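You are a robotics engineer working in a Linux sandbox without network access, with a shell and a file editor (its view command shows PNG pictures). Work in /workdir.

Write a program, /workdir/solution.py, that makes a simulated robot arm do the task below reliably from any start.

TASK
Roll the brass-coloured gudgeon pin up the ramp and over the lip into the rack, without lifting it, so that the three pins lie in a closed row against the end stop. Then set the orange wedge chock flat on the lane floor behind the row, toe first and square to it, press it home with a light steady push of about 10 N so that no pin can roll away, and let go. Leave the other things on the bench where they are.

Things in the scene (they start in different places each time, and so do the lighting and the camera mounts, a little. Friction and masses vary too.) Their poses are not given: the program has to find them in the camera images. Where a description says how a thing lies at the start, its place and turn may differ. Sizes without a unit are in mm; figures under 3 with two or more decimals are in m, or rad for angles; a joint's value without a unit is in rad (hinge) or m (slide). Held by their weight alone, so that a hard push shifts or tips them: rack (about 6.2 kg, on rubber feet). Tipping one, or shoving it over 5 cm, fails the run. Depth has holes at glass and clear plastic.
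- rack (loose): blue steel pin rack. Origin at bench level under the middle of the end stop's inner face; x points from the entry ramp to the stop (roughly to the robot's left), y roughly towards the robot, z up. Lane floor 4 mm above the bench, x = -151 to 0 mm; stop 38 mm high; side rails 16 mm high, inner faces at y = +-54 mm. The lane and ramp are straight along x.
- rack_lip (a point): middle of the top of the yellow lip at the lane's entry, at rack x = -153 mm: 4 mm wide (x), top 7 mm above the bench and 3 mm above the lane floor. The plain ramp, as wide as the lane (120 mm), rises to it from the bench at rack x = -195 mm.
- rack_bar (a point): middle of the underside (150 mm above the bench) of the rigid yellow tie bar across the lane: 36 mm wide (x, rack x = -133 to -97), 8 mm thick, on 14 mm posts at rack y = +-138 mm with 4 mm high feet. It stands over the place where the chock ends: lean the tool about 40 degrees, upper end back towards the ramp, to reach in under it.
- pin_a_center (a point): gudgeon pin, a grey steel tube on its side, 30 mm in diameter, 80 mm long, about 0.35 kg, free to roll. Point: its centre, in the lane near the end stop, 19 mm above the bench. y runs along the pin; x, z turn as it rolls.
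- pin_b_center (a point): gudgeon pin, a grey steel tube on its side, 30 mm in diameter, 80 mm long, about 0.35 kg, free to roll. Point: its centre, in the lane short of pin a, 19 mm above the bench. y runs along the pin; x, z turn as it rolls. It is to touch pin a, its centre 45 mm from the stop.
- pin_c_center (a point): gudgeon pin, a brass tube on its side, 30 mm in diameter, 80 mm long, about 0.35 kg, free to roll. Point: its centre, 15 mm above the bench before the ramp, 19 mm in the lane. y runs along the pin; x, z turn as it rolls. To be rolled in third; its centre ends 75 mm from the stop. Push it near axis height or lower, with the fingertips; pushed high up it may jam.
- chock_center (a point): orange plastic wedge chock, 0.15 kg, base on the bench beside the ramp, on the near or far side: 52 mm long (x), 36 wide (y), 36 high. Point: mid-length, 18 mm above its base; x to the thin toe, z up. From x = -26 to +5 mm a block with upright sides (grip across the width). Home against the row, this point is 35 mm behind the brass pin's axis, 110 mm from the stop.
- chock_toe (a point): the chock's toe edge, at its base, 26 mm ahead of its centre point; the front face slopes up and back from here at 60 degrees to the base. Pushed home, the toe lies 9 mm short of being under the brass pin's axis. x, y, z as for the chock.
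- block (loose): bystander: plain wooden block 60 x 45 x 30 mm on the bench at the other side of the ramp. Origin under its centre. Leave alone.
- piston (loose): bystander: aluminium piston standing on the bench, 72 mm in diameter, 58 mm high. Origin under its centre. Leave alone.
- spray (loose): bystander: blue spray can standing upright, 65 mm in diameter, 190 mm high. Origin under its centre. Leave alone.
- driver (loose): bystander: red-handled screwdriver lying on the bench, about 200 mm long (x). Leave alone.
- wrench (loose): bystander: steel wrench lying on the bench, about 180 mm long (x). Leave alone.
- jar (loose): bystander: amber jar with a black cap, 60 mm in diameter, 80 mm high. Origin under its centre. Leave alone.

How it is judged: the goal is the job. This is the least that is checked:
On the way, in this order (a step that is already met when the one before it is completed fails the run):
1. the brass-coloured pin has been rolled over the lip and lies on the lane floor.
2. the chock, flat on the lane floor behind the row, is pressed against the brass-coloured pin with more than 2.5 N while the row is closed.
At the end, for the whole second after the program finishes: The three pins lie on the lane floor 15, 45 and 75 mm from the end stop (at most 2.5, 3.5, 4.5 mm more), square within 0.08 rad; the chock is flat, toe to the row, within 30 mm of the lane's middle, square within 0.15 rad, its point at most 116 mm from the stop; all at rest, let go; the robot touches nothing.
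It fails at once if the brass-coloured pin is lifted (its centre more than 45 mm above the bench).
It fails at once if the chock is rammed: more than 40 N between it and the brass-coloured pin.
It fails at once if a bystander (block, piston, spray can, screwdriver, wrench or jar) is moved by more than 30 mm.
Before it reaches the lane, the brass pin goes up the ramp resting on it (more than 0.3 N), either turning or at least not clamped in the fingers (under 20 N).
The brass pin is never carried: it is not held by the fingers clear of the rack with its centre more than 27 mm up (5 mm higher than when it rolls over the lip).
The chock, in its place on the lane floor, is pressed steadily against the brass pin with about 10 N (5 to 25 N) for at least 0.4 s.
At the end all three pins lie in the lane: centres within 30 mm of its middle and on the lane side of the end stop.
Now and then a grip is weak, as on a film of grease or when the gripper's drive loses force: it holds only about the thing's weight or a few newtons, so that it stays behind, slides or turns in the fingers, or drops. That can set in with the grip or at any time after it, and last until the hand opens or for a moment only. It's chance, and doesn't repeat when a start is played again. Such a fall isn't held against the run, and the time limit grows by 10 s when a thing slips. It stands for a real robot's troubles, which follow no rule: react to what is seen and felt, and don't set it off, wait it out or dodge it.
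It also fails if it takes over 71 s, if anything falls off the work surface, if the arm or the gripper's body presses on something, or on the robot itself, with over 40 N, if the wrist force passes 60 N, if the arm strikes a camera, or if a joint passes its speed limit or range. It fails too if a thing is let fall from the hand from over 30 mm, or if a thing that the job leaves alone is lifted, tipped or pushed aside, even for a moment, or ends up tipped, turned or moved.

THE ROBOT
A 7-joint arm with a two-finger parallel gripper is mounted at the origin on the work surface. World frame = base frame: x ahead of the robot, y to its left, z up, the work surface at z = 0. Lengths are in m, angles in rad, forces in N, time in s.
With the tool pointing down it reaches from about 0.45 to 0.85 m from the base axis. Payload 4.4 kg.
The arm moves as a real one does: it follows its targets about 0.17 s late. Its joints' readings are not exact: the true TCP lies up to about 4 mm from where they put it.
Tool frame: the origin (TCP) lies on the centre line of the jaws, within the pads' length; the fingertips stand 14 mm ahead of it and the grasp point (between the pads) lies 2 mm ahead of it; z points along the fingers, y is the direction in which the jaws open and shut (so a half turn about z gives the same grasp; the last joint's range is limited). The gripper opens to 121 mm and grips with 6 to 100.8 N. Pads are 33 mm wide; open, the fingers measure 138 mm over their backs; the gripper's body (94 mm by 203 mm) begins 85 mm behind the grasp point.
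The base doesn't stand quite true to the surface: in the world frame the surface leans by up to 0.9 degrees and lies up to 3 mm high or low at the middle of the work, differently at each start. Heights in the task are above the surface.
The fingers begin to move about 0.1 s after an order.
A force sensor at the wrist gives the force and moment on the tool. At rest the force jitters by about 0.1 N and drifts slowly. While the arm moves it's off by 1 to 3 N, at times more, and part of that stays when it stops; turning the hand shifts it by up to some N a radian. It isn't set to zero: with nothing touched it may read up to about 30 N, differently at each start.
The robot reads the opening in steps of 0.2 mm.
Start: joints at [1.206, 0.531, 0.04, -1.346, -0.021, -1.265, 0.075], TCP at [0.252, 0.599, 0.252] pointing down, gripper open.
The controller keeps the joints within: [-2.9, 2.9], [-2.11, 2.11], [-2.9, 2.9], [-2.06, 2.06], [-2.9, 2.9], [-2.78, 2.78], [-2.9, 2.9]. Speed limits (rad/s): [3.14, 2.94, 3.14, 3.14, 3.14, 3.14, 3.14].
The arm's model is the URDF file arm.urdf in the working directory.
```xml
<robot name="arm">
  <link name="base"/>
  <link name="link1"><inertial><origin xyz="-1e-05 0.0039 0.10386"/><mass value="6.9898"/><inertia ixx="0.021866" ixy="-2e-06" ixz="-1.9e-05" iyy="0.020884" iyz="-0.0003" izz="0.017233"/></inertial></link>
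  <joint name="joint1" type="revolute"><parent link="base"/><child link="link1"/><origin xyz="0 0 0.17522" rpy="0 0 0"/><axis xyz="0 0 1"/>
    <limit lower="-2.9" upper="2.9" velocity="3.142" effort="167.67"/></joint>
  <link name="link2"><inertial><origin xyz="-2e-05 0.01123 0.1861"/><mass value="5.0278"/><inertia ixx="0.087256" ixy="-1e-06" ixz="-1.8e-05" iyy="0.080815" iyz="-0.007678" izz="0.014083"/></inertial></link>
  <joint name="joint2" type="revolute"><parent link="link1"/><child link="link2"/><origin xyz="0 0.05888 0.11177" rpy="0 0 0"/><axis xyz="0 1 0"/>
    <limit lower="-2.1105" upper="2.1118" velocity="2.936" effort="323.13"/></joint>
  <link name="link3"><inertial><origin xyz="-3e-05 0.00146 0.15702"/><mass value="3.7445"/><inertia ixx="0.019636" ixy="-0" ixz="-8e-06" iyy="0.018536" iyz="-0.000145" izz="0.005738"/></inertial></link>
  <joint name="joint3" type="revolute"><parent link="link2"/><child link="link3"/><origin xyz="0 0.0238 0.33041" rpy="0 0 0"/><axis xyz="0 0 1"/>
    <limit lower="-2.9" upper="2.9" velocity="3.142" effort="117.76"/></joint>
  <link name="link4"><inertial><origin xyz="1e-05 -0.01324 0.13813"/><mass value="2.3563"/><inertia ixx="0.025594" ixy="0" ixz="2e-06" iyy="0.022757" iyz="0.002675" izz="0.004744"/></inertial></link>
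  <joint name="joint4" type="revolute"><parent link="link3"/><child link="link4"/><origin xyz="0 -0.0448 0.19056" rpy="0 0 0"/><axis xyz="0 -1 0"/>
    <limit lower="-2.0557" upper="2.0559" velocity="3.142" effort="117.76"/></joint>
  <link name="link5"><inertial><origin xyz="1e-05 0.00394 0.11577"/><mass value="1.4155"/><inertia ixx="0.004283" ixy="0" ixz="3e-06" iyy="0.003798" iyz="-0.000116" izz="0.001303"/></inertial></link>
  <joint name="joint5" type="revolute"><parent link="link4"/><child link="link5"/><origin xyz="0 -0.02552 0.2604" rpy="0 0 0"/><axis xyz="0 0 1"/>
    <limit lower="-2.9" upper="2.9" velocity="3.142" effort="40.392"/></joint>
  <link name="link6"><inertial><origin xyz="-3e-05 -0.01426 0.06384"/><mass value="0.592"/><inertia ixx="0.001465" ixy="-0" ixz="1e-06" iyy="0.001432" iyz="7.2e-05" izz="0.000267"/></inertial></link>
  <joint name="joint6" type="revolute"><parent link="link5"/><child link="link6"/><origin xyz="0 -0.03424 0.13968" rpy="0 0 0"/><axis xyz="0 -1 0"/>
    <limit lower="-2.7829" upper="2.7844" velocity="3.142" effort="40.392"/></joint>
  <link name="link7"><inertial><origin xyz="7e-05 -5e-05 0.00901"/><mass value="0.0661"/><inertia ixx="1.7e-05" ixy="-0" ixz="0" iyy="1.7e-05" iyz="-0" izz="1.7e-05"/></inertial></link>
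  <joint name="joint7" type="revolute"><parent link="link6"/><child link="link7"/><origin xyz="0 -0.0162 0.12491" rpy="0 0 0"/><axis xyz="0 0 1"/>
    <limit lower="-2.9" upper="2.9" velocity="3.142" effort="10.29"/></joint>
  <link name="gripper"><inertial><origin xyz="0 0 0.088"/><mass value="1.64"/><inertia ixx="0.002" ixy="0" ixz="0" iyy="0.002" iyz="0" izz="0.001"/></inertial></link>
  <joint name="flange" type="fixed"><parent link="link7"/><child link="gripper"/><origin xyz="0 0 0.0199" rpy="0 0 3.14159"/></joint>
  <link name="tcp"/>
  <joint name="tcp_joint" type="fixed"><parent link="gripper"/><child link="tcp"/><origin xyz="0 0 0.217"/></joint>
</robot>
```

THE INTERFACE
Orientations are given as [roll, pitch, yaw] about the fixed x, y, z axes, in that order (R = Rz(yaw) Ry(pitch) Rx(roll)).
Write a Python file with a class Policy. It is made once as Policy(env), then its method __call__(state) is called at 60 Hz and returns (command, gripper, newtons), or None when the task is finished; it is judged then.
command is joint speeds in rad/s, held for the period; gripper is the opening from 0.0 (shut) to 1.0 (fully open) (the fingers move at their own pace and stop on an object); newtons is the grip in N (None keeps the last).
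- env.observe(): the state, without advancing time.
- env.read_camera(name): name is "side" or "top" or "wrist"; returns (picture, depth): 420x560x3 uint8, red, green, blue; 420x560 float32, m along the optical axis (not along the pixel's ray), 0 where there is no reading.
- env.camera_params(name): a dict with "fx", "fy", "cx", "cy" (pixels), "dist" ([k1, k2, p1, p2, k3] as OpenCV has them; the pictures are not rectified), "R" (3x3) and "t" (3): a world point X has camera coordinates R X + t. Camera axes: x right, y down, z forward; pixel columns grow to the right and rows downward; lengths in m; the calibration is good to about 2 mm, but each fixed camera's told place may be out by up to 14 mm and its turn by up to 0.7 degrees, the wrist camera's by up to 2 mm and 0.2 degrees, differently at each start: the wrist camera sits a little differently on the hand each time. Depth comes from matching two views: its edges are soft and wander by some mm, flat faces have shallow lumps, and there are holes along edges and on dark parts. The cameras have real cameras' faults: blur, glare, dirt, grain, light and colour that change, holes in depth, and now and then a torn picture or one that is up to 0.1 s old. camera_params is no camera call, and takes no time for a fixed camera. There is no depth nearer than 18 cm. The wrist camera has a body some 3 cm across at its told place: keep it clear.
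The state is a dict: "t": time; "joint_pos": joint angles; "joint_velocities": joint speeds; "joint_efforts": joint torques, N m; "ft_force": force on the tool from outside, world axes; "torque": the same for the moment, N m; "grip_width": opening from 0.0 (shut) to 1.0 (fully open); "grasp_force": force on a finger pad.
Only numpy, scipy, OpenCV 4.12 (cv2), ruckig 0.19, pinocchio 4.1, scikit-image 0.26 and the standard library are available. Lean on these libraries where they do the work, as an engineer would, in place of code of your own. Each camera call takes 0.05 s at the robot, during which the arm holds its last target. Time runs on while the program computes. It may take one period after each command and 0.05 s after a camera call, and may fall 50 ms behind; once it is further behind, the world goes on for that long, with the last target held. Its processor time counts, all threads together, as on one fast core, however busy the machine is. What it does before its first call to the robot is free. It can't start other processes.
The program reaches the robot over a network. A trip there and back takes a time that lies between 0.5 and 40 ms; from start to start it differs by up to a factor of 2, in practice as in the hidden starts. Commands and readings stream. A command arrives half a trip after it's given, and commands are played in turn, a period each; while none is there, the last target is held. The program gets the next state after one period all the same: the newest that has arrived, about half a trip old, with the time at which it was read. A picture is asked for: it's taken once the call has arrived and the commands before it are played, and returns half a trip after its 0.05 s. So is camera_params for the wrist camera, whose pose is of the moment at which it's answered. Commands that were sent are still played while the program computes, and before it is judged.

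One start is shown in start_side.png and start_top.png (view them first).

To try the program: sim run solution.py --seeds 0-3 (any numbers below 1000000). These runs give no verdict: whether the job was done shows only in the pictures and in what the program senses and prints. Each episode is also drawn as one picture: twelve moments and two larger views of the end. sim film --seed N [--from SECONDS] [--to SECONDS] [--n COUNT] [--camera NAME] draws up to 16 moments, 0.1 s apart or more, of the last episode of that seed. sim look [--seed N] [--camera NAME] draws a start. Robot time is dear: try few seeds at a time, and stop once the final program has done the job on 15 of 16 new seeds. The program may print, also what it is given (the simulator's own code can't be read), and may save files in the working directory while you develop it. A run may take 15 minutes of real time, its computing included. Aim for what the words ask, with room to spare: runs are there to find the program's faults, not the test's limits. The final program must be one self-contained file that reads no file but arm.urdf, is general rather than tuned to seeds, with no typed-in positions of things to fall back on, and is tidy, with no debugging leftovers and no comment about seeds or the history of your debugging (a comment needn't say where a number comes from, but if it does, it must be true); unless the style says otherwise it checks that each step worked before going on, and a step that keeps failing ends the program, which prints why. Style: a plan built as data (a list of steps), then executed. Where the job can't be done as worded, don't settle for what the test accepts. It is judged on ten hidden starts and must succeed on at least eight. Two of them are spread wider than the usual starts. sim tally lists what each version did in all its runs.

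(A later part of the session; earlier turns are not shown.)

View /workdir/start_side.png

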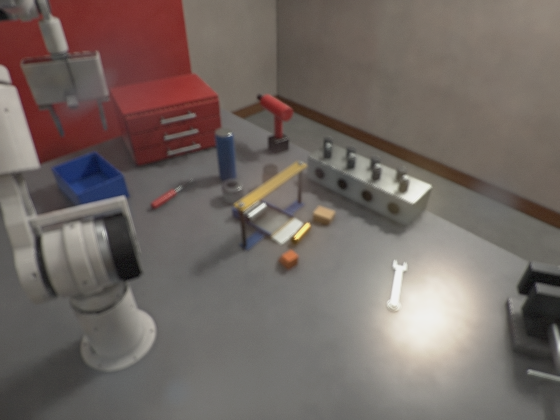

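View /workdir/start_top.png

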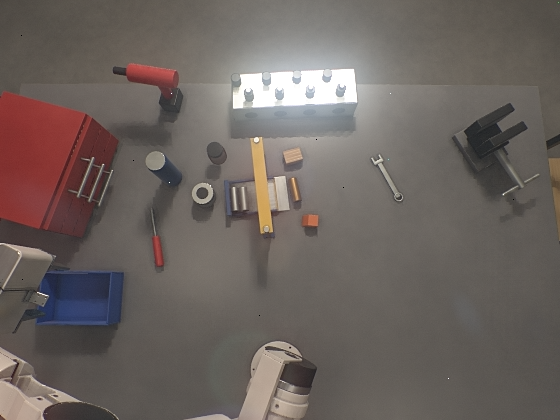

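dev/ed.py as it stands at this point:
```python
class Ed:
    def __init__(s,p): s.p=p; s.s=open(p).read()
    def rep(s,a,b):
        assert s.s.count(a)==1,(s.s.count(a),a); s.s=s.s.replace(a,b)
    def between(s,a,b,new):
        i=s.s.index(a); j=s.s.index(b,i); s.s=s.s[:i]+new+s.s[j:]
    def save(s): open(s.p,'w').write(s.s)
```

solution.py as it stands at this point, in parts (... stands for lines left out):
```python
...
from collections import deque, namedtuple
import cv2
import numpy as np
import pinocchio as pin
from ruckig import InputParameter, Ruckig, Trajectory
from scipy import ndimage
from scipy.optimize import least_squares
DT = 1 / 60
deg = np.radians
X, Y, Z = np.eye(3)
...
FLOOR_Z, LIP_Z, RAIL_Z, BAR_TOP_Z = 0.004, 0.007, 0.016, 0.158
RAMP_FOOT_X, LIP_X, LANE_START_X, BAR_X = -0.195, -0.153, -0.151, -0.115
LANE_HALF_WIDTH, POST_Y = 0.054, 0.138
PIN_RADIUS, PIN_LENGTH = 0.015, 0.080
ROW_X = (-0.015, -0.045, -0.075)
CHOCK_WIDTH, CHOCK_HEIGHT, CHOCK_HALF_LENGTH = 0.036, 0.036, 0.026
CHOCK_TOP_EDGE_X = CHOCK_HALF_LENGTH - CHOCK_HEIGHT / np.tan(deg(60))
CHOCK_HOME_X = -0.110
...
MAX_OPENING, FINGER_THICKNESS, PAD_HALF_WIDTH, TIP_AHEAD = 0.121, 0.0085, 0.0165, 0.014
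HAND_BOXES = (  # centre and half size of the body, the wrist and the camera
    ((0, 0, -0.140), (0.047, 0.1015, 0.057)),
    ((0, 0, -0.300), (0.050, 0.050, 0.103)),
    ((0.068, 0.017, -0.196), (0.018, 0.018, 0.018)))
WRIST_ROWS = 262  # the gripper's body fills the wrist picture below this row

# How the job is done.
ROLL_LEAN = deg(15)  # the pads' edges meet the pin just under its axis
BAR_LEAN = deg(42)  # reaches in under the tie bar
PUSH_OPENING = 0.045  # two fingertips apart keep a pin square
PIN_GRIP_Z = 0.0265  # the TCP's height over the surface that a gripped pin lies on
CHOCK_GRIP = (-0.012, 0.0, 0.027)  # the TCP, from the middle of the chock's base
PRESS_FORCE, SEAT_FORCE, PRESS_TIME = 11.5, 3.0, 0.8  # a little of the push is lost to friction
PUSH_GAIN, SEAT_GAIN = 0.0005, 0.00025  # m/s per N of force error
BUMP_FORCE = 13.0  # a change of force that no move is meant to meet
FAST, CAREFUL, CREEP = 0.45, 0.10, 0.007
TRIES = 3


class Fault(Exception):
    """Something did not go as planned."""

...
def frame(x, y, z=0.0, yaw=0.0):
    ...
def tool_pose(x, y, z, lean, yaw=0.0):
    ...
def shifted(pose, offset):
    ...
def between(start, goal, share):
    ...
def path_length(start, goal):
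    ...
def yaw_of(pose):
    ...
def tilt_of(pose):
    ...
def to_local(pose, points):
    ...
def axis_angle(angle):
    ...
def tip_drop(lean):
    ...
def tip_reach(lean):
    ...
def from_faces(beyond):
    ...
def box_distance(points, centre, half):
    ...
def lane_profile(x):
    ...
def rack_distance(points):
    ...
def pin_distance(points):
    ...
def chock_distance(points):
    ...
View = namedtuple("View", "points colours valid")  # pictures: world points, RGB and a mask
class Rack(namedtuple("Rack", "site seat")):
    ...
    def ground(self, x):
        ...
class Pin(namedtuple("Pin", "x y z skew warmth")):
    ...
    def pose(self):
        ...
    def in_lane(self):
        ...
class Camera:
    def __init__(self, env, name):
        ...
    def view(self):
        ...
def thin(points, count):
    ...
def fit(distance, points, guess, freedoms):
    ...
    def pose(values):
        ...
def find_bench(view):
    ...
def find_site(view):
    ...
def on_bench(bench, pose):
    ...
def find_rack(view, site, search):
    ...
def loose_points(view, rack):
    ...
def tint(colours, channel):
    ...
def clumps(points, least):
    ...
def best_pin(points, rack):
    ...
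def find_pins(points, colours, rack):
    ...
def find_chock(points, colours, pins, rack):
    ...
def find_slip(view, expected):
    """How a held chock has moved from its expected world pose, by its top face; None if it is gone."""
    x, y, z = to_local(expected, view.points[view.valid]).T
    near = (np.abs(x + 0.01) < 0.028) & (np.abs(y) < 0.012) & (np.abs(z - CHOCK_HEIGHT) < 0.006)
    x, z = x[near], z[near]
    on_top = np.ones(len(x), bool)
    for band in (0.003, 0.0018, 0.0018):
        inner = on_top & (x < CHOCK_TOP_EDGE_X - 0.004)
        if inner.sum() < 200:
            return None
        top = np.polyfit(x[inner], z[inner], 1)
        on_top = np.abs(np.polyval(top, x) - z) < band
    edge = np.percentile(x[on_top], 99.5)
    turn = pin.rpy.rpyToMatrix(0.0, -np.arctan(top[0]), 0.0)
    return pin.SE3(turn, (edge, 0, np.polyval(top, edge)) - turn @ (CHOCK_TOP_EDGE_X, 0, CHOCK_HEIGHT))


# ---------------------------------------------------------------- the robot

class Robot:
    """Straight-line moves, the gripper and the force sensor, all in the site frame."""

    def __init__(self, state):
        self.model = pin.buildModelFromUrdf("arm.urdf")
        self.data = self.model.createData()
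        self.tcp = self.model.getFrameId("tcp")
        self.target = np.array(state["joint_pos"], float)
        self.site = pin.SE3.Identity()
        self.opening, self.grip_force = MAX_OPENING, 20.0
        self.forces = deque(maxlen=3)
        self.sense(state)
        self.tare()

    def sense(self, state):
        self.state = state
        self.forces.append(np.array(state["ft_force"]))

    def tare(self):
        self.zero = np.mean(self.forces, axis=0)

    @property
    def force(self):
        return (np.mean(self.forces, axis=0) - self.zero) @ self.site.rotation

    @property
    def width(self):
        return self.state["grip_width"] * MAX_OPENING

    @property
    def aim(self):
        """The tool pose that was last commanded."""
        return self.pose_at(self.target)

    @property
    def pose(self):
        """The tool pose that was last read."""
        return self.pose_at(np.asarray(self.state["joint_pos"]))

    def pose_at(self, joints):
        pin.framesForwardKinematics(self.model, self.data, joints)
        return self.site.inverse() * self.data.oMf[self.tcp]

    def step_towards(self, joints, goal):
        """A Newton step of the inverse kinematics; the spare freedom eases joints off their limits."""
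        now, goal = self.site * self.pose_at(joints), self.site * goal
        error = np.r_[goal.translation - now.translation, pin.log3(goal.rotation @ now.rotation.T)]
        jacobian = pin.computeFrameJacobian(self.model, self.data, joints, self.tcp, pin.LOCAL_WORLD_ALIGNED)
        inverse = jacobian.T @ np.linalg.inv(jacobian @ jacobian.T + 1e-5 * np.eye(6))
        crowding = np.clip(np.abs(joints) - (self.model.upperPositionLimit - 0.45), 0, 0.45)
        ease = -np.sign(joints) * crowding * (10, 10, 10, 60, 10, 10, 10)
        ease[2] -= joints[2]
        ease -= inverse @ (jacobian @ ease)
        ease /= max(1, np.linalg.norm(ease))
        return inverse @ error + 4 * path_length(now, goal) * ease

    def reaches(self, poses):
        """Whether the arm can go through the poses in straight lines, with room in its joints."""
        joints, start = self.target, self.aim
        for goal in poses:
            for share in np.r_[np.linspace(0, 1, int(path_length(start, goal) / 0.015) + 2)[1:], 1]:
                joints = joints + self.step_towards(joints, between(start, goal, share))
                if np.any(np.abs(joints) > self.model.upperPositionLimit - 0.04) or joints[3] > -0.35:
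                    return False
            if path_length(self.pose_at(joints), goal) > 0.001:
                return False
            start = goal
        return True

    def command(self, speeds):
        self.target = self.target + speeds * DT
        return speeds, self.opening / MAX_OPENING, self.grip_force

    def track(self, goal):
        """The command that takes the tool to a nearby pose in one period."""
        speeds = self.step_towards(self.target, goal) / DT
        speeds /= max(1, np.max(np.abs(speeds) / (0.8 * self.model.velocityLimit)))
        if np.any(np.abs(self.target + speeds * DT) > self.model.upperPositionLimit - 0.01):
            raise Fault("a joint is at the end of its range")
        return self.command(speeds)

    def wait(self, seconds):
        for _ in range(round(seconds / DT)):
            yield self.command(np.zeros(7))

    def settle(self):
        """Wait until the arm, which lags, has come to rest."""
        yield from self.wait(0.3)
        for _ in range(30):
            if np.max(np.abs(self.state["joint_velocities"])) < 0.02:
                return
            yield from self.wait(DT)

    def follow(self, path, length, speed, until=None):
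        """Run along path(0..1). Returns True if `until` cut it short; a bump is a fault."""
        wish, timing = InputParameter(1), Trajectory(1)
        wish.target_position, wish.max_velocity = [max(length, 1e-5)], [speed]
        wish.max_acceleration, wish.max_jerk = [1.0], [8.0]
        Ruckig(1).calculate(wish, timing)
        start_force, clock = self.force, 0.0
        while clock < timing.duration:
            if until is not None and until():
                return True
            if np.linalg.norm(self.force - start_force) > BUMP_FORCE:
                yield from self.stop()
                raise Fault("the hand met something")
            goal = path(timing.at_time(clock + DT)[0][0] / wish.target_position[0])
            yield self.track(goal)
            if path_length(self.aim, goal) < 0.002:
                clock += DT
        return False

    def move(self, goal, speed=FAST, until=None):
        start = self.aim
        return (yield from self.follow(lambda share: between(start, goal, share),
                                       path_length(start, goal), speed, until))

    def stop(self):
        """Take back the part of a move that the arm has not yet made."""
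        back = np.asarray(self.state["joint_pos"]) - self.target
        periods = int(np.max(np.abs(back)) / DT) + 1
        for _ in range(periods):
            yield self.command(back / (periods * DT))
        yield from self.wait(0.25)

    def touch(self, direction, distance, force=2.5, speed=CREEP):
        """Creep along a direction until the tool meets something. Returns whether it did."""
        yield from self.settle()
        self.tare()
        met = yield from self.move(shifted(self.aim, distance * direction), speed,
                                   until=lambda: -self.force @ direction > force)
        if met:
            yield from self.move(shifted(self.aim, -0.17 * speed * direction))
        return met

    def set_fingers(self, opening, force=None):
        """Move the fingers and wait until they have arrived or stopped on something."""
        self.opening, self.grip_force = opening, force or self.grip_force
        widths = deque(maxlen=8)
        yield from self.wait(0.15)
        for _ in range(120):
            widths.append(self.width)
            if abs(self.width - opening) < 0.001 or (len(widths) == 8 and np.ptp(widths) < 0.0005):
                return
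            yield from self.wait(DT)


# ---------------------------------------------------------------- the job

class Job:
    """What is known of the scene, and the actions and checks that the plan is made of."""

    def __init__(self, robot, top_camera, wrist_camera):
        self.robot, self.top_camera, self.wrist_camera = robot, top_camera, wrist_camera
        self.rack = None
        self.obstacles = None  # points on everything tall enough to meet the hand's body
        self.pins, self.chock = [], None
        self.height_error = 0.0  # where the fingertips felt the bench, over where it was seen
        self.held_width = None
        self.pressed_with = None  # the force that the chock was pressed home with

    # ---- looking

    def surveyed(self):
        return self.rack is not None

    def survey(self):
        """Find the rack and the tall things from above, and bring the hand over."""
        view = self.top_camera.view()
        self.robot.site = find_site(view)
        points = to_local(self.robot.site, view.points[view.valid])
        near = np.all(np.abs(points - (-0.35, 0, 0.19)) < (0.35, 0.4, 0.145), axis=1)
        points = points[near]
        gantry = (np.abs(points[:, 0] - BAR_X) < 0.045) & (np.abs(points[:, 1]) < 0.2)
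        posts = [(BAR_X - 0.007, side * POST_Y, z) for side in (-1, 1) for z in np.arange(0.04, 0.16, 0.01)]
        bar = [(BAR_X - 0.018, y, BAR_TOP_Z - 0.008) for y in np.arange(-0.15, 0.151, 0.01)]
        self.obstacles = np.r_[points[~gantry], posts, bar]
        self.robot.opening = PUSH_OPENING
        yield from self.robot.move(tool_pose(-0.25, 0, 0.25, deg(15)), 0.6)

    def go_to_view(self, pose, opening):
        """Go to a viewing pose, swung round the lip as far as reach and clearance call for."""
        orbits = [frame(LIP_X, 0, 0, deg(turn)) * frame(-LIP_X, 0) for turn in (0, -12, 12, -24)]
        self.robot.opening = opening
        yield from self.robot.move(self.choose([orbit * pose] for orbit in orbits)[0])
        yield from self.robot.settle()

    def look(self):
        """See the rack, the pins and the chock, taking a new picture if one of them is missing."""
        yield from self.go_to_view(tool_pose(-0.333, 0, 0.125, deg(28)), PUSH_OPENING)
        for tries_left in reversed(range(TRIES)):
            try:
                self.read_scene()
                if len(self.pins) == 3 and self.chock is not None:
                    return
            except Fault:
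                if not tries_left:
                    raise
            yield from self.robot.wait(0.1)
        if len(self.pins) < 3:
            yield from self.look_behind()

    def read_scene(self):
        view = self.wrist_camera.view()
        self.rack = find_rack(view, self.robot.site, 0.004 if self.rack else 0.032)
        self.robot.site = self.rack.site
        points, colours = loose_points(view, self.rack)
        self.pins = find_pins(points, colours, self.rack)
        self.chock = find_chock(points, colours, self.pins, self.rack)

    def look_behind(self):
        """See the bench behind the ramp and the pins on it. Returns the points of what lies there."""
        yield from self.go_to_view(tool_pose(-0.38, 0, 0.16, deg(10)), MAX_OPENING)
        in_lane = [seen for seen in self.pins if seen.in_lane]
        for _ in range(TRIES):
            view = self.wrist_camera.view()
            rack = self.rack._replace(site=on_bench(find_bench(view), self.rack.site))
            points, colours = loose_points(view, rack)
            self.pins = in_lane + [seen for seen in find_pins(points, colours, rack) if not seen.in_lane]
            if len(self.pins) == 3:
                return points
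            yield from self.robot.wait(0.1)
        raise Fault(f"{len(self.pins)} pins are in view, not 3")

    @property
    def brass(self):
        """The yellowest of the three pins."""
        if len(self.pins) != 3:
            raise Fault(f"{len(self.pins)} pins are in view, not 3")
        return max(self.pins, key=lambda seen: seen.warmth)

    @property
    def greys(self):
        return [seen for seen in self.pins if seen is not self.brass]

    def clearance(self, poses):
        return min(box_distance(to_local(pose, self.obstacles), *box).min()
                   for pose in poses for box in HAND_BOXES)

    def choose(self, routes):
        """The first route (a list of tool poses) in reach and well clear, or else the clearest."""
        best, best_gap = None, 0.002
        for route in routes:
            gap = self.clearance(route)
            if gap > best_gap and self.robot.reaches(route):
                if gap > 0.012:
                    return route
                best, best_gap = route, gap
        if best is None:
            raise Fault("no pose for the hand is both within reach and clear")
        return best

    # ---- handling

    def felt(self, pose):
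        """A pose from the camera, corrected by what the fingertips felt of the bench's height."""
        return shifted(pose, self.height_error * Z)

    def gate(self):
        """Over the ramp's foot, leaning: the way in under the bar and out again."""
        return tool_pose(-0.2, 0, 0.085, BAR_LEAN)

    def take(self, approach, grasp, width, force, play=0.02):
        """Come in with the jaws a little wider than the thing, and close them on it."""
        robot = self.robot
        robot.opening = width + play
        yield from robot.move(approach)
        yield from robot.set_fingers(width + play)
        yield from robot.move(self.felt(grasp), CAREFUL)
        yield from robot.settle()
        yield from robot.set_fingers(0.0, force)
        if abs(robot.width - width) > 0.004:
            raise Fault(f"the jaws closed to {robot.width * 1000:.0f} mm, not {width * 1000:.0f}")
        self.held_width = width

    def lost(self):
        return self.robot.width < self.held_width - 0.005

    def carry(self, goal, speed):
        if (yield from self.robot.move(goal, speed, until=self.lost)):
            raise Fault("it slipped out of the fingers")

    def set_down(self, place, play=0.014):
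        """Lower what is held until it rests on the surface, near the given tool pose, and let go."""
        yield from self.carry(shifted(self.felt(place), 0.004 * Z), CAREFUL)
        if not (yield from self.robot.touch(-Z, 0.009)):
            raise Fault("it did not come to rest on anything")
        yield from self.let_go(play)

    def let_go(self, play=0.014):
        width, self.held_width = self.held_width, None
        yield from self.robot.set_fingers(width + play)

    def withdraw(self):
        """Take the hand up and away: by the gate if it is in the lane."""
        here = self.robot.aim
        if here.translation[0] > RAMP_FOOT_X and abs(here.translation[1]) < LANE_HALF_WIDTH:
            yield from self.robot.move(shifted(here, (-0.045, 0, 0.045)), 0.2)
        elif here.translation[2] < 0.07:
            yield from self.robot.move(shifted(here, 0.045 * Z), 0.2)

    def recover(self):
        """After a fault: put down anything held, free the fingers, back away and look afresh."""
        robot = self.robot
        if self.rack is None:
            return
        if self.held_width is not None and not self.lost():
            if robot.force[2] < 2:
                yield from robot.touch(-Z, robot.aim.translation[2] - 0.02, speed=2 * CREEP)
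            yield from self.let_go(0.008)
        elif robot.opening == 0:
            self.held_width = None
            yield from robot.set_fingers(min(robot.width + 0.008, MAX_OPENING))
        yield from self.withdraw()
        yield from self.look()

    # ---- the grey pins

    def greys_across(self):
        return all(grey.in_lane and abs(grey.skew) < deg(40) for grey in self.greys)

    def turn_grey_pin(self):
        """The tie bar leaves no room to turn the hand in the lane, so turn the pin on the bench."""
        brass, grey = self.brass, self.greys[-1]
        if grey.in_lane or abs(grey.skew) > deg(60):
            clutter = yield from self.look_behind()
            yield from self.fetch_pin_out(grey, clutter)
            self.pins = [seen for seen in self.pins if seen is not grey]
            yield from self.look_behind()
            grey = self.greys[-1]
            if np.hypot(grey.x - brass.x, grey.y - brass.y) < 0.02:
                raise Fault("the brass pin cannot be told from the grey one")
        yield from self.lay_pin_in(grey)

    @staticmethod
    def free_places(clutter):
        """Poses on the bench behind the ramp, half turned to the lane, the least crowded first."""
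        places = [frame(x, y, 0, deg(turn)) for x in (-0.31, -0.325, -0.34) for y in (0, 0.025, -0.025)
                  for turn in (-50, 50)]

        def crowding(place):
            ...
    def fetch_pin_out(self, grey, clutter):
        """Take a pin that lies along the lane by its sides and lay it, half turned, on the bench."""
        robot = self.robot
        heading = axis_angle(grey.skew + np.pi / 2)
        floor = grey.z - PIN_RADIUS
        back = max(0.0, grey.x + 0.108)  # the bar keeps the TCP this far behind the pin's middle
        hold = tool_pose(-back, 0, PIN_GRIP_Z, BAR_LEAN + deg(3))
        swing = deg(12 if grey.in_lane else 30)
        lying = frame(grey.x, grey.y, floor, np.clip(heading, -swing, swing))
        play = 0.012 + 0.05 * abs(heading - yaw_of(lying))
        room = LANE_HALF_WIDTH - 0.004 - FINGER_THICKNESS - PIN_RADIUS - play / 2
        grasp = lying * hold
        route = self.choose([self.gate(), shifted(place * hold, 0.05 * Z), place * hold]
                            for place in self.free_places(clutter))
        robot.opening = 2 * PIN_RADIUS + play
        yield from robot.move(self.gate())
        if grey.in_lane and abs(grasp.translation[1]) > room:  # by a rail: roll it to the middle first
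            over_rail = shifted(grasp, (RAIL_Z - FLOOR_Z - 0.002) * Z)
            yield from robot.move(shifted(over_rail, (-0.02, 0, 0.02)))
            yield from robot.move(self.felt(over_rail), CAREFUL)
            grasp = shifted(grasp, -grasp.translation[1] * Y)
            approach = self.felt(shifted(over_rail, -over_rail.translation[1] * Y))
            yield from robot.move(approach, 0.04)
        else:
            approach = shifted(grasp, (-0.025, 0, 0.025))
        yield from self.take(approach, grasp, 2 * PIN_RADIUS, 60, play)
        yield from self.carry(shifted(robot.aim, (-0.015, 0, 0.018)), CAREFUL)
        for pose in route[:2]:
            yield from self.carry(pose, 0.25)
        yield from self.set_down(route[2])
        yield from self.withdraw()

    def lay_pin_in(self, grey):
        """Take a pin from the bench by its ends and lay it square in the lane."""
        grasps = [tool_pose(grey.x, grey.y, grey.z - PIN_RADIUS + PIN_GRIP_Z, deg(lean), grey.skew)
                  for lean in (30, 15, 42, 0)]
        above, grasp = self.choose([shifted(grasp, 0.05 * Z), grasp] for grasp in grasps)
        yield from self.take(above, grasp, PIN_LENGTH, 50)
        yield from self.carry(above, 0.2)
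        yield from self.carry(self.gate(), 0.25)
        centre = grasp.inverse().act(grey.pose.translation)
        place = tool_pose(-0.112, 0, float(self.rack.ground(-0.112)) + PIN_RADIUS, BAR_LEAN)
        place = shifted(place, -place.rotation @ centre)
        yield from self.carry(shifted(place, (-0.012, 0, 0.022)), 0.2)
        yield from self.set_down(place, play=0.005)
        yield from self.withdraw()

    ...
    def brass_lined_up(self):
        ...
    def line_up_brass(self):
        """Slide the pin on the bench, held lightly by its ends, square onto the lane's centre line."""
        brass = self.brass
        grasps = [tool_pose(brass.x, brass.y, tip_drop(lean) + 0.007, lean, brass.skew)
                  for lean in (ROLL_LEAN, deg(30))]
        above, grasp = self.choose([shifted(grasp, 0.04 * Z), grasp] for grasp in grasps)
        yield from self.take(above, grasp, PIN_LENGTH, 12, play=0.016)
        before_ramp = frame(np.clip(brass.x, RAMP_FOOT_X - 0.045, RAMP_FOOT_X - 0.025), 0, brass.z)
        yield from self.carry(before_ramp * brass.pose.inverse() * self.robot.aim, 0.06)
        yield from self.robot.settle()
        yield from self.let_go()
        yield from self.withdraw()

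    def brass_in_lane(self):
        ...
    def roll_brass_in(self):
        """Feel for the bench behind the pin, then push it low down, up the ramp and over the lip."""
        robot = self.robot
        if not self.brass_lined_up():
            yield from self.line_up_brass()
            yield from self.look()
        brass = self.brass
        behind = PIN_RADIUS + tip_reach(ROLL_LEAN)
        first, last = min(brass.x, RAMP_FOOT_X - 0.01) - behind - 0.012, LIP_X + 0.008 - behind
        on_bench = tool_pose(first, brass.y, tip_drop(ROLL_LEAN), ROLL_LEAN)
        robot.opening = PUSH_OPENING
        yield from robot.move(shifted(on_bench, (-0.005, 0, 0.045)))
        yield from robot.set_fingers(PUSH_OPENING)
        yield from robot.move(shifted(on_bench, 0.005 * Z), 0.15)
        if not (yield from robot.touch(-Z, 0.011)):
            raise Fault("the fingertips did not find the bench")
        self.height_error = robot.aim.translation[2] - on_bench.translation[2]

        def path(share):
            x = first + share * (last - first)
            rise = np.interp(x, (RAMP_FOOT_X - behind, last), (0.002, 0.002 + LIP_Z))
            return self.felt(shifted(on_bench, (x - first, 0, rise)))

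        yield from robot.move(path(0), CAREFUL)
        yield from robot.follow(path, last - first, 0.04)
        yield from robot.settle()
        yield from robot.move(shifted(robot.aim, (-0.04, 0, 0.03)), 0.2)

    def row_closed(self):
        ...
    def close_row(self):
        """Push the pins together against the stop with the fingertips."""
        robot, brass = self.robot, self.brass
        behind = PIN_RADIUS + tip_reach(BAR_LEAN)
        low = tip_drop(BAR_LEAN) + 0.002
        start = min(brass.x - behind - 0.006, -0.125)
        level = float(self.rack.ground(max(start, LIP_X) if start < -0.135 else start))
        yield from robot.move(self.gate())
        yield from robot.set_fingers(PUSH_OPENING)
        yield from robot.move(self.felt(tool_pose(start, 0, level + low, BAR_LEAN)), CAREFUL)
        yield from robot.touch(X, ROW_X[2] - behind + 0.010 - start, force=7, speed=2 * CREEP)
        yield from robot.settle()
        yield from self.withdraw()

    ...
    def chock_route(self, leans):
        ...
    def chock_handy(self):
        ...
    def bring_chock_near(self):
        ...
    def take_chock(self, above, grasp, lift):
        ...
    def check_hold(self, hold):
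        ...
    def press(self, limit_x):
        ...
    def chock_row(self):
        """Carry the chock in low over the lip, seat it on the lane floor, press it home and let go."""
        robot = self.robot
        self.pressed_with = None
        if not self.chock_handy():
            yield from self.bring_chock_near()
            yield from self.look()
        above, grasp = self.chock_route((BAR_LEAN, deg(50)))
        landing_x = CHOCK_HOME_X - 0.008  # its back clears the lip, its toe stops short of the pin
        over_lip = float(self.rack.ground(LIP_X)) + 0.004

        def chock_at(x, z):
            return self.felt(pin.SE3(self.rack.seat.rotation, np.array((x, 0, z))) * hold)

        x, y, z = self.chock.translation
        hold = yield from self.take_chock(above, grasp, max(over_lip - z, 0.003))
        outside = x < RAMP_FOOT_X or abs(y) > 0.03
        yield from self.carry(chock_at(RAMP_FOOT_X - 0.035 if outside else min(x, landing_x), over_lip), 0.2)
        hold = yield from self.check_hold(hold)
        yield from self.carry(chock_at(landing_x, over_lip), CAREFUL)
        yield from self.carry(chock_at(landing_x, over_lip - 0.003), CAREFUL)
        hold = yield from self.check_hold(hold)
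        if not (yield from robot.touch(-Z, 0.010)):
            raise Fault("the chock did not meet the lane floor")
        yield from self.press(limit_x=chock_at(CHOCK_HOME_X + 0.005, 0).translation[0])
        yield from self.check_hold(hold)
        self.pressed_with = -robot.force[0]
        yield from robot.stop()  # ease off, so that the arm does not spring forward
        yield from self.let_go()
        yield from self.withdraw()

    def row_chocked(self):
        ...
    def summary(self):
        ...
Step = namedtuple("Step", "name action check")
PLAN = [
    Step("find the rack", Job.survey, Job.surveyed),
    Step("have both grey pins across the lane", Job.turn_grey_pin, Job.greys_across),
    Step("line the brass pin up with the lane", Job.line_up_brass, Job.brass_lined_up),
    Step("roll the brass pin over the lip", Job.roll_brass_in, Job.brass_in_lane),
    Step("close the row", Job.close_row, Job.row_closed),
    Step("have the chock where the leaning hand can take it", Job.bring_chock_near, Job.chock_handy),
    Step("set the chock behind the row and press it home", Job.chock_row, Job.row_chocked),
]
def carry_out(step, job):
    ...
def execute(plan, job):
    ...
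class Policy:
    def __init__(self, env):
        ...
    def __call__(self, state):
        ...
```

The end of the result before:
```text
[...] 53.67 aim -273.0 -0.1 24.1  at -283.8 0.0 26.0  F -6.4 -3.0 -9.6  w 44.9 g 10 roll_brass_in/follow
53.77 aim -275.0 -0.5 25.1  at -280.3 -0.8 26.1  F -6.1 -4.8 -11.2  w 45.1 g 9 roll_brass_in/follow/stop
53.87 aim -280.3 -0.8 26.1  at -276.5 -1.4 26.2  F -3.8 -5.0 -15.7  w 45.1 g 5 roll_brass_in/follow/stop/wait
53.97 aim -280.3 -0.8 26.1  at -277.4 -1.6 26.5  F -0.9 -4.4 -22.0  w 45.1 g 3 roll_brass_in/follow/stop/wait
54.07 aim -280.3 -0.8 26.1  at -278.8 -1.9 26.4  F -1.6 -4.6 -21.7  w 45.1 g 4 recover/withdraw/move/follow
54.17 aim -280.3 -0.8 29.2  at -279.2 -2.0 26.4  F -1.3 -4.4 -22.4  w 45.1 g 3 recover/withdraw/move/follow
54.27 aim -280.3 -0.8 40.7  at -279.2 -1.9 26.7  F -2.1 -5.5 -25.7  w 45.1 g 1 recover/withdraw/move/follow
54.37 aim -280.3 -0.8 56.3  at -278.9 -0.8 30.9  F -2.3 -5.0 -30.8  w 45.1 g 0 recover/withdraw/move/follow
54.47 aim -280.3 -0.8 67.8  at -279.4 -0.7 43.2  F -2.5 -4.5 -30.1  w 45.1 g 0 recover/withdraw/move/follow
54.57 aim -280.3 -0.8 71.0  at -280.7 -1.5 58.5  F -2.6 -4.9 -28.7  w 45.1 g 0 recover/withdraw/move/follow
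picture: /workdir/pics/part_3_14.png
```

```bash
cd /workdir; python - <<'E'
import sys; sys.path.insert(0,'dev')
from ed import Ed
e=Ed('solution.py')
e.rep("""        yield from robot.move(self.felt(grasp), CAREFUL)
        yield from robot.settle()
""","""        robot.tare()
        yield from robot.move(self.felt(grasp), CAREFUL)
        yield from robot.settle()
        if robot.force[2] > 5:
            raise Fault("a finger came down on something")
""")
e.rep("tip_drop(lean) + 0.007","tip_drop(lean) + 0.012")
e.rep("""        yield from self.settle()
        self.tare()
        met =""","""        self.tare()
        yield from self.settle()
        if -self.force @ direction > force + 4:  # the move before had already got there
            yield from self.stop()
            return True
        self.tare()
        met =""")
e.rep("""shifted(on_bench, 0.005 * Z), 0.15)
        if not (yield from robot.touch(-Z, 0.011)):
            raise Fault("the fingertips did not find the bench")
        self.height_error = robot.aim.translation[2] - on_bench.translation[2]
""","""shifted(on_bench, 0.006 * Z), CAREFUL)
        met = yield from robot.touch(-Z, 0.013)
        height_error = robot.aim.translation[2] - on_bench.translation[2]
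        if not met or height_error > 0.0065:
            raise Fault("the fingertips did not find the bench where it was seen")
        self.height_error = height_error
""")
e.rep("return self.felt(pin.SE3(self.rack.seat.rotation, np.array((x, 0, z))) * hold)","return pin.SE3(self.rack.seat.rotation, np.array((x, 0, z))) * hold")
e.rep("""        over_lip = float(self.rack.ground(LIP_X)) + 0.004""","""        over_lip = float(self.rack.ground(LIP_X)) + 0.005""")
e.rep("over_lip - 0.003), CAREFUL","over_lip - 0.004), CAREFUL")
e.rep("""        low = tip_drop(BAR_LEAN) + 0.002
        start = min(brass.x - behind - 0.006, -0.125)
        level = float(self.rack.ground(max(start, LIP_X) if start < -0.135 else start))
""","""        start = min(brass.x - behind - 0.006, ROW_X[2] - 0.05)
        height = self.rack.ground(start - np.array((0, 0.008, 0.016))).max() + tip_drop(BAR_LEAN) + 0.002
""")
e.rep("tool_pose(start, 0, level + low, BAR_LEAN)","tool_pose(start, 0, height, BAR_LEAN)")
e.rep("Take the hand up and away: by the gate if it is in the lane.","Take the hand up, and back from under the bar if it is in the lane.")
e.rep("    def gate(self):","    @staticmethod\n    def gate():")
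e.rep("        back = max(0.0, grey.x + 0.108)  # the bar keeps the TCP this far behind the pin's middle","        back = max(0.0, grey.x - DEEPEST_X)  # the bar keeps the TCP this far behind the pin's middle")
e.rep("tool_pose(-0.112, 0, float(self.rack.ground(-0.112)) + PIN_RADIUS, BAR_LEAN)","tool_pose(DEEPEST_X - 0.004, 0, self.rack.ground(DEEPEST_X) + PIN_RADIUS, BAR_LEAN)")
e.rep("PUSH_OPENING = 0.045","DEEPEST_X = -0.108  # how far in the leaning TCP goes with a pin, leaving room to the bar\nPUSH_OPENING = 0.045")
e.rep("FAST, CAREFUL, CREEP = 0.45, 0.10, 0.007","FAST, CAREFUL, CREEP = 0.45, 0.10, 0.007  # m/s")
e.save()
E
. dev/t.sh; t 14 pinout 99 | grep -v ' pins g' | grep -v ' pins B'; sim tally | tail -3
```

```text
seed 14: ran (70.22 s, 1.67 s of it while the program computed)
  peaks (forces smoothed over 0.04 s; joint_speed as a share of its limit): {'wrist_N': 10.69, 'joint_speed': 0.79}
       INJECT pinout 9.1833
    12.9 s, trying to have both grey pins across the lane: it did not come to rest on anything
       [57.4] hold [-0.  -0.  -1.4] 0.002 F [-0.1 -0.1 -1.4] chock at [-242.6 -104.8   14.3]
       [58.6] hold [ 0.  -0.  -0.1] 0.006 F [-0.  -0.3 -1.3] chock at [-230.1   -1.1   14.6]
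       [60.6] hold [-0.  -0.   0.1] 0.0 F [ 0.   0.  -1.3] chock at [-118.1   -0.7   10.9]
       [66.1] hold [-0.2 -0.   0.1] -0.006 F [-11.   -0.2   3.4] chock at [-109.1   -0.4    5.8]
    68.7 s, done: set the chock behind the row and press it home
    Pins 15.4, 45.1, 74.7 mm and chock 109.7 mm from the stop, pressed with 11.0 N.
       log data/r_502_10.pkl
version 17, dev/logged.py: 1 runs, on seeds 14; peak wrist force 35 N, highest fall 9 mm, largest shift of a thing to be left alone 183 mm
version 18, dev/logged.py: 1 runs, on seeds 14; peak wrist force 11 N, highest fall 9 mm, largest shift of a thing to be left alone 13 mm
The program as it stands hasn't run.
```

```bash
cd /workdir; python - <<'E'
import re
s=open('solution.py').read()
for w in sorted(set(re.findall(r'\b[A-Z][A-Z_]{2,}\b',s))|set(re.findall(r'def (\w+)',s))):
    if len(re.findall(r'\b'+w+r'\b',s))<2: print('single use:',w)
print(max(map(len,s.splitlines())),len(s.splitlines()))
E
sim run solution.py --seeds 1000-1007 | grep -v 'done: ' | grep -v printed
```

```text
single use: LOCAL_WORLD_ALIGNED
single use: RGB
single use: __call__
109 1016
seed 1000: ran (33.45 s, 0.67 s of it while the program computed)
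  peaks (forces smoothed over 0.04 s; joint_speed as a share of its limit): {'wrist_N': 10.96, 'joint_speed': 0.71}
    Pins 15.1, 44.3, 74.4 mm and chock 109.9 mm from the stop, pressed with 10.5 N.
seed 1001: ran (32.79 s, 0.66 s of it while the program computed)
  peaks (forces smoothed over 0.04 s; joint_speed as a share of its limit): {'wrist_N': 11.16, 'joint_speed': 0.74}
    Pins 15.4, 44.8, 74.1 mm and chock 110.3 mm from the stop, pressed with 10.6 N.
seed 1002: ran (33.33 s, 0.61 s of it while the program computed)
  peaks (forces smoothed over 0.04 s; joint_speed as a share of its limit): {'wrist_N': 10.91, 'joint_speed': 0.76}
    Pins 15.3, 45.1, 74.5 mm and chock 110.2 mm from the stop, pressed with 10.6 N.
seed 1003: ran (27.52 s, 0.55 s of it while the program computed)
  peaks (forces smoothed over 0.04 s; joint_speed as a share of its limit): {'wrist_N': 10.91, 'joint_speed': 0.79}
    Pins 15.2, 45.0, 74.4 mm and chock 109.9 mm from the stop, pressed with 10.7 N.
seed 1004: ran (33.89 s, 0.62 s of it while the program computed)
  peaks (forces smoothed over 0.04 s; joint_speed as a share of its limit): {'wrist_N': 10.88, 'joint_speed': 0.77}
    Pins 15.1, 44.7, 74.2 mm and chock 109.8 mm from the stop, pressed with 10.5 N.
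seed 1005: ran (33.02 s, 0.61 s of it while the program computed)
  peaks (forces smoothed over 0.04 s; joint_speed as a share of its limit): {'wrist_N': 11.02, 'joint_speed': 0.76}
    Pins 15.0, 45.0, 74.6 mm and chock 110.5 mm from the stop, pressed with 10.5 N.
seed 1006: ran (33.55 s, 0.57 s of it while the program computed)
  peaks (forces smoothed over 0.04 s; joint_speed as a share of its limit): {'wrist_N': 10.9, 'joint_speed': 0.73}
    Pins 15.3, 44.8, 74.5 mm and chock 110.8 mm from the stop, pressed with 10.6 N.
seed 1007: ran (27.26 s, 0.47 s of it while the program computed)
  peaks (forces smoothed over 0.04 s; joint_speed as a share of its limit): {'wrist_N': 11.07, 'joint_speed': 0.74}
    Pins 15.2, 44.7, 74.3 mm and chock 110.0 mm from the stop, pressed with 10.6 N.
seed 1000 drawn, picture: /workdir/pics/film_84_1000.png
seed 1001 drawn, picture: /workdir/pics/film_84_1001.png
seed 1002 drawn, picture: /workdir/pics/film_84_1002.png
seed 1003 drawn, picture: /workdir/pics/film_84_1003.png
seed 1004 drawn, picture: /workdir/pics/film_84_1004.png
seed 1005 drawn, picture: /workdir/pics/film_84_1005.png
seed 1006 drawn, picture: /workdir/pics/film_84_1006.png
seed 1007 drawn, picture: /workdir/pics/film_84_1007.png
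8 run
```

```bash
cd /workdir; sim run solution.py --seeds 1008-1015 | grep -v 'done: [flrcs]' | grep -v -e printed -e drawn; sim tally | tail -2; python - <<'E'
import cv2,glob,numpy as np
L=[]
for s in range(1000,1016):
    im=cv2.imread(glob.glob(f'pics/film_*_{s}.png')[0])[675:960,100:500].copy(); cv2.putText(im,str(s),(5,275),0,.7,(0,255,0),2); L.append(im)
cv2.imwrite('pics/ends.png',np.vstack([np.hstack(L[i:i+4]) for i in range(0,16,4)]))
E
```

View /workdir/pics/ends.png

```text
seed 1008: ran (33.34 s, 0.65 s of it while the program computed)
  peaks (forces smoothed over 0.04 s; joint_speed as a share of its limit): {'wrist_N': 10.94, 'joint_speed': 0.78}
    3.3 s, done: have both grey pins across the lane
    16.9 s, done: have the chock where the leaning hand can take it
    Pins 15.2, 44.7, 74.4 mm and chock 109.8 mm from the stop, pressed with 10.5 N.
seed 1009: ran (28.06 s, 0.55 s of it while the program computed)
  peaks (forces smoothed over 0.04 s; joint_speed as a share of its limit): {'wrist_N': 10.71, 'joint_speed': 0.76}
    3.5 s, done: have both grey pins across the lane
    11.4 s, done: have the chock where the leaning hand can take it
    Pins 15.4, 44.8, 74.2 mm and chock 110.6 mm from the stop, pressed with 10.6 N.
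seed 1010: ran (32.82 s, 0.7 s of it while the program computed)
  peaks (forces smoothed over 0.04 s; joint_speed as a share of its limit): {'wrist_N': 10.79, 'joint_speed': 0.79}
    3.6 s, done: have both grey pins across the lane
    16.8 s, done: have the chock where the leaning hand can take it
    Pins 15.3, 44.9, 74.6 mm and chock 110.4 mm from the stop, pressed with 10.8 N.
seed 1011: ran (32.61 s, 0.67 s of it while the program computed)
  peaks (forces smoothed over 0.04 s; joint_speed as a share of its limit): {'wrist_N': 12.09, 'joint_speed': 0.72}
    3.3 s, done: have both grey pins across the lane
    16.4 s, done: have the chock where the leaning hand can take it
    Pins 14.7, 44.5, 74.6 mm and chock 110.5 mm from the stop, pressed with 10.3 N.
seed 1012: ran (27.97 s, 0.47 s of it while the program computed)
  peaks (forces smoothed over 0.04 s; joint_speed as a share of its limit): {'wrist_N': 11.11, 'joint_speed': 0.79}
    3.3 s, done: have both grey pins across the lane
    11.4 s, done: have the chock where the leaning hand can take it
    Pins 14.8, 44.0, 74.6 mm and chock 109.8 mm from the stop, pressed with 10.5 N.
seed 1013: ran (33.28 s, 0.53 s of it while the program computed)
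  peaks (forces smoothed over 0.04 s; joint_speed as a share of its limit): {'wrist_N': 10.79, 'joint_speed': 0.77}
    3.6 s, done: have both grey pins across the lane
    16.9 s, done: have the chock where the leaning hand can take it
    Pins 15.1, 44.7, 74.1 mm and chock 110.5 mm from the stop, pressed with 10.5 N.
seed 1014: ran (27.62 s, 0.43 s of it while the program computed)
  peaks (forces smoothed over 0.04 s; joint_speed as a share of its limit): {'wrist_N': 10.65, 'joint_speed': 0.76}
    3.2 s, done: have both grey pins across the lane
    11.3 s, done: have the chock where the leaning hand can take it
    Pins 15.0, 44.2, 74.8 mm and chock 110.4 mm from the stop, pressed with 10.8 N.
seed 1015: ran (28.02 s, 0.5 s of it while the program computed)
  peaks (forces smoothed over 0.04 s; joint_speed as a share of its limit): {'wrist_N': 10.45, 'joint_speed': 0.74}
    3.5 s, done: have both grey pins across the lane
    11.4 s, done: have the chock where the leaning hand can take it
    Pins 14.8, 44.8, 74.9 mm and chock 109.8 mm from the stop, pressed with 10.5 N.
8 run
version 18, dev/logged.py: 1 runs, on seeds 14; peak wrist force 11 N, highest fall 9 mm, largest shift of a thing to be left alone 13 mm
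version 19, solution.py as it stands: 16 runs, on seeds 1000-1015; peak wrist force 12 N, highest fall 2 mm, largest shift of a thing to be left alone 0 mm
```

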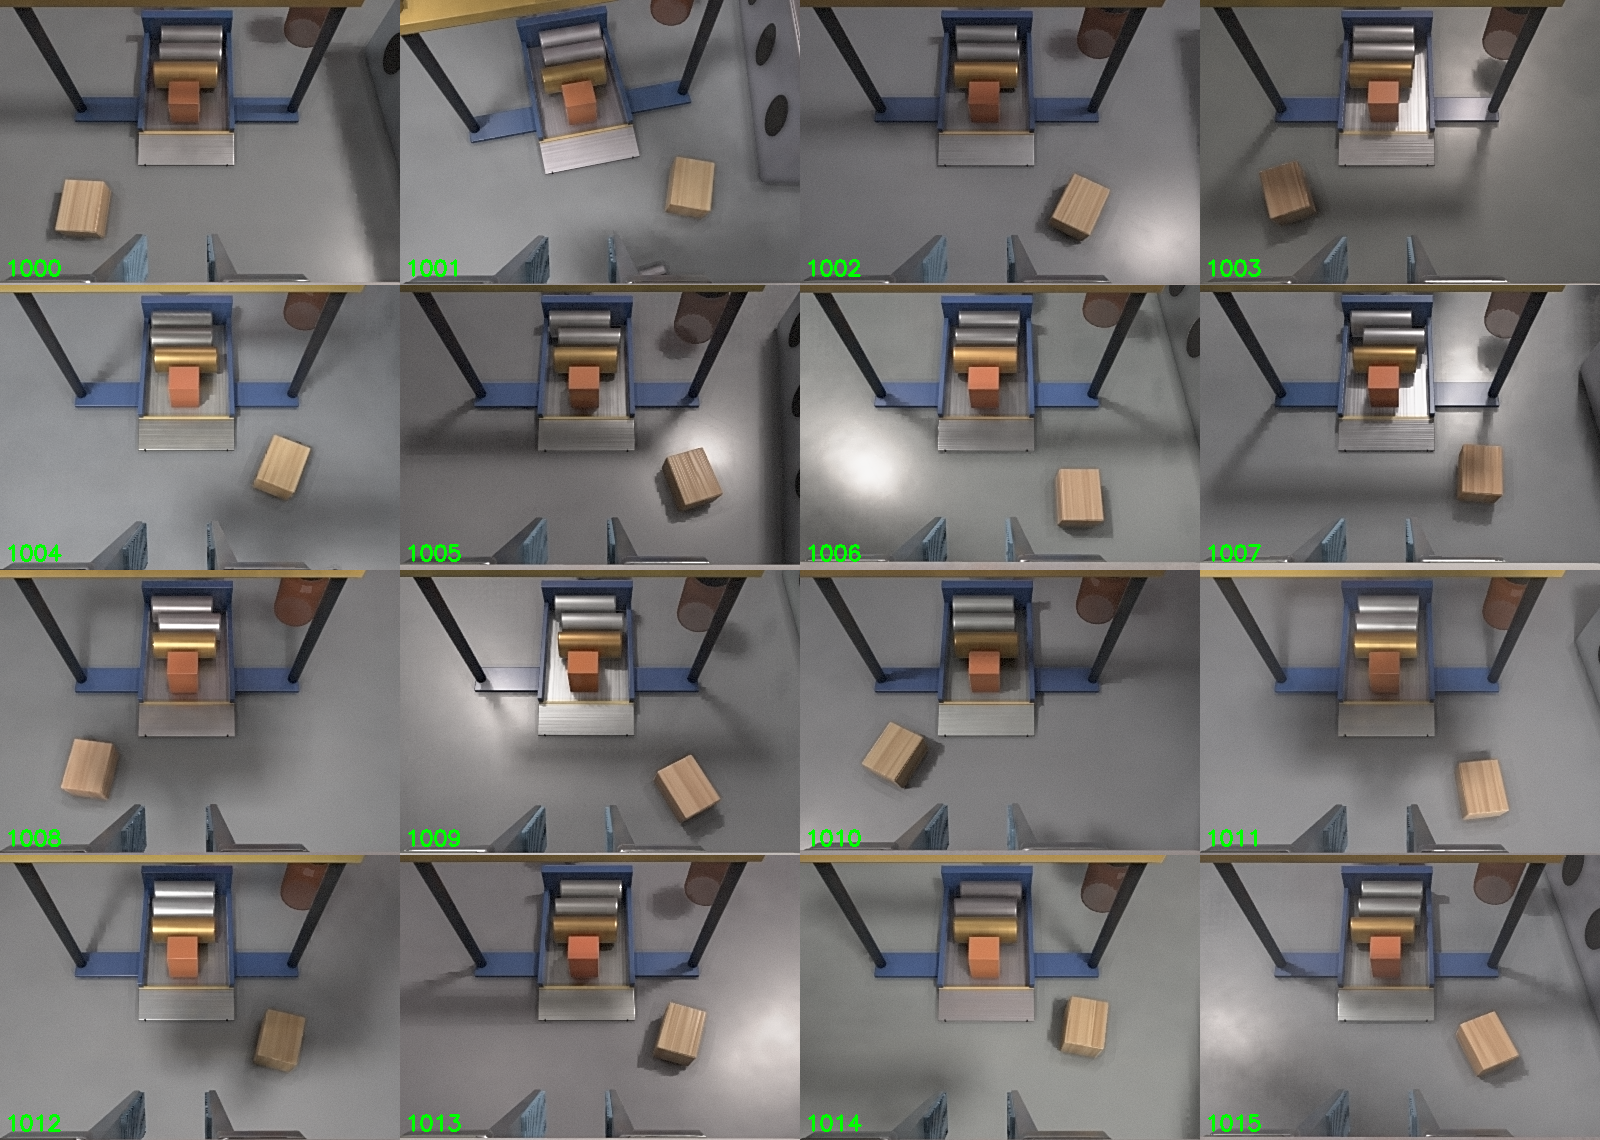

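```bash
cd /workdir; rm -rf data dev __pycache__; ls; sim tally | tail -16 | cut -c1-170
```

```text
arm.urdf
pics
solution.py
start_side.png
start_top.png
versions 1-7: 65 runs
version 8, dev/logged.py: 1 runs, on seeds 4; peak wrist force 33 N, highest fall 2 mm, largest shift of a thing to be left alone 0 mm
version 9, dev/logged.py: 1 runs, on seeds 4; peak wrist force 14 N, highest fall 2 mm, largest shift of a thing to be left alone 0 mm
version 10, dev/logged.py: 1 runs, on seeds 4; peak wrist force 16 N, highest fall 3 mm, largest shift of a thing to be left alone 0 mm
version 11, dev/logged.py: 1 runs, on seeds 4; peak wrist force 23 N, highest fall 2 mm, largest shift of a thing to be left alone 0 mm
version 12, dev/logged.py: 1 runs, on seeds 14; peak wrist force 7 N, highest fall 5 mm, largest shift of a thing to be left alone 15 mm
version 13, dev/logged.py: 1 runs, on seeds 14; peak wrist force 16 N, highest fall 14 mm, largest shift of a thing to be left alone 2 mm
version 14, dev/logged.py: 1 runs, on seeds 14; peak wrist force 22 N, highest fall 7 mm, largest shift of a thing to be left alone 200 mm
version 15, dev/logged.py: 1 runs, on seeds 14; peak wrist force 16 N, highest fall 17 mm, largest shift of a thing to be left alone 204 mm
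version 16, dev/logged.py: 1 runs, on seeds 6; peak wrist force 11 N, highest fall 2 mm, largest shift of a thing to be left alone 0 mm
version 17, dev/logged.py: 1 runs, on seeds 14; peak wrist force 35 N, highest fall 9 mm, largest shift of a thing to be left alone 183 mm
version 18, dev/logged.py: 1 runs, on seeds 14; peak wrist force 11 N, highest fall 9 mm, largest shift of a thing to be left alone 13 mm
version 19, solution.py as it stands: 16 runs, on seeds 1000-1015; peak wrist force 12 N, highest fall 2 mm, largest shift of a thing to be left alone 0 mm
```

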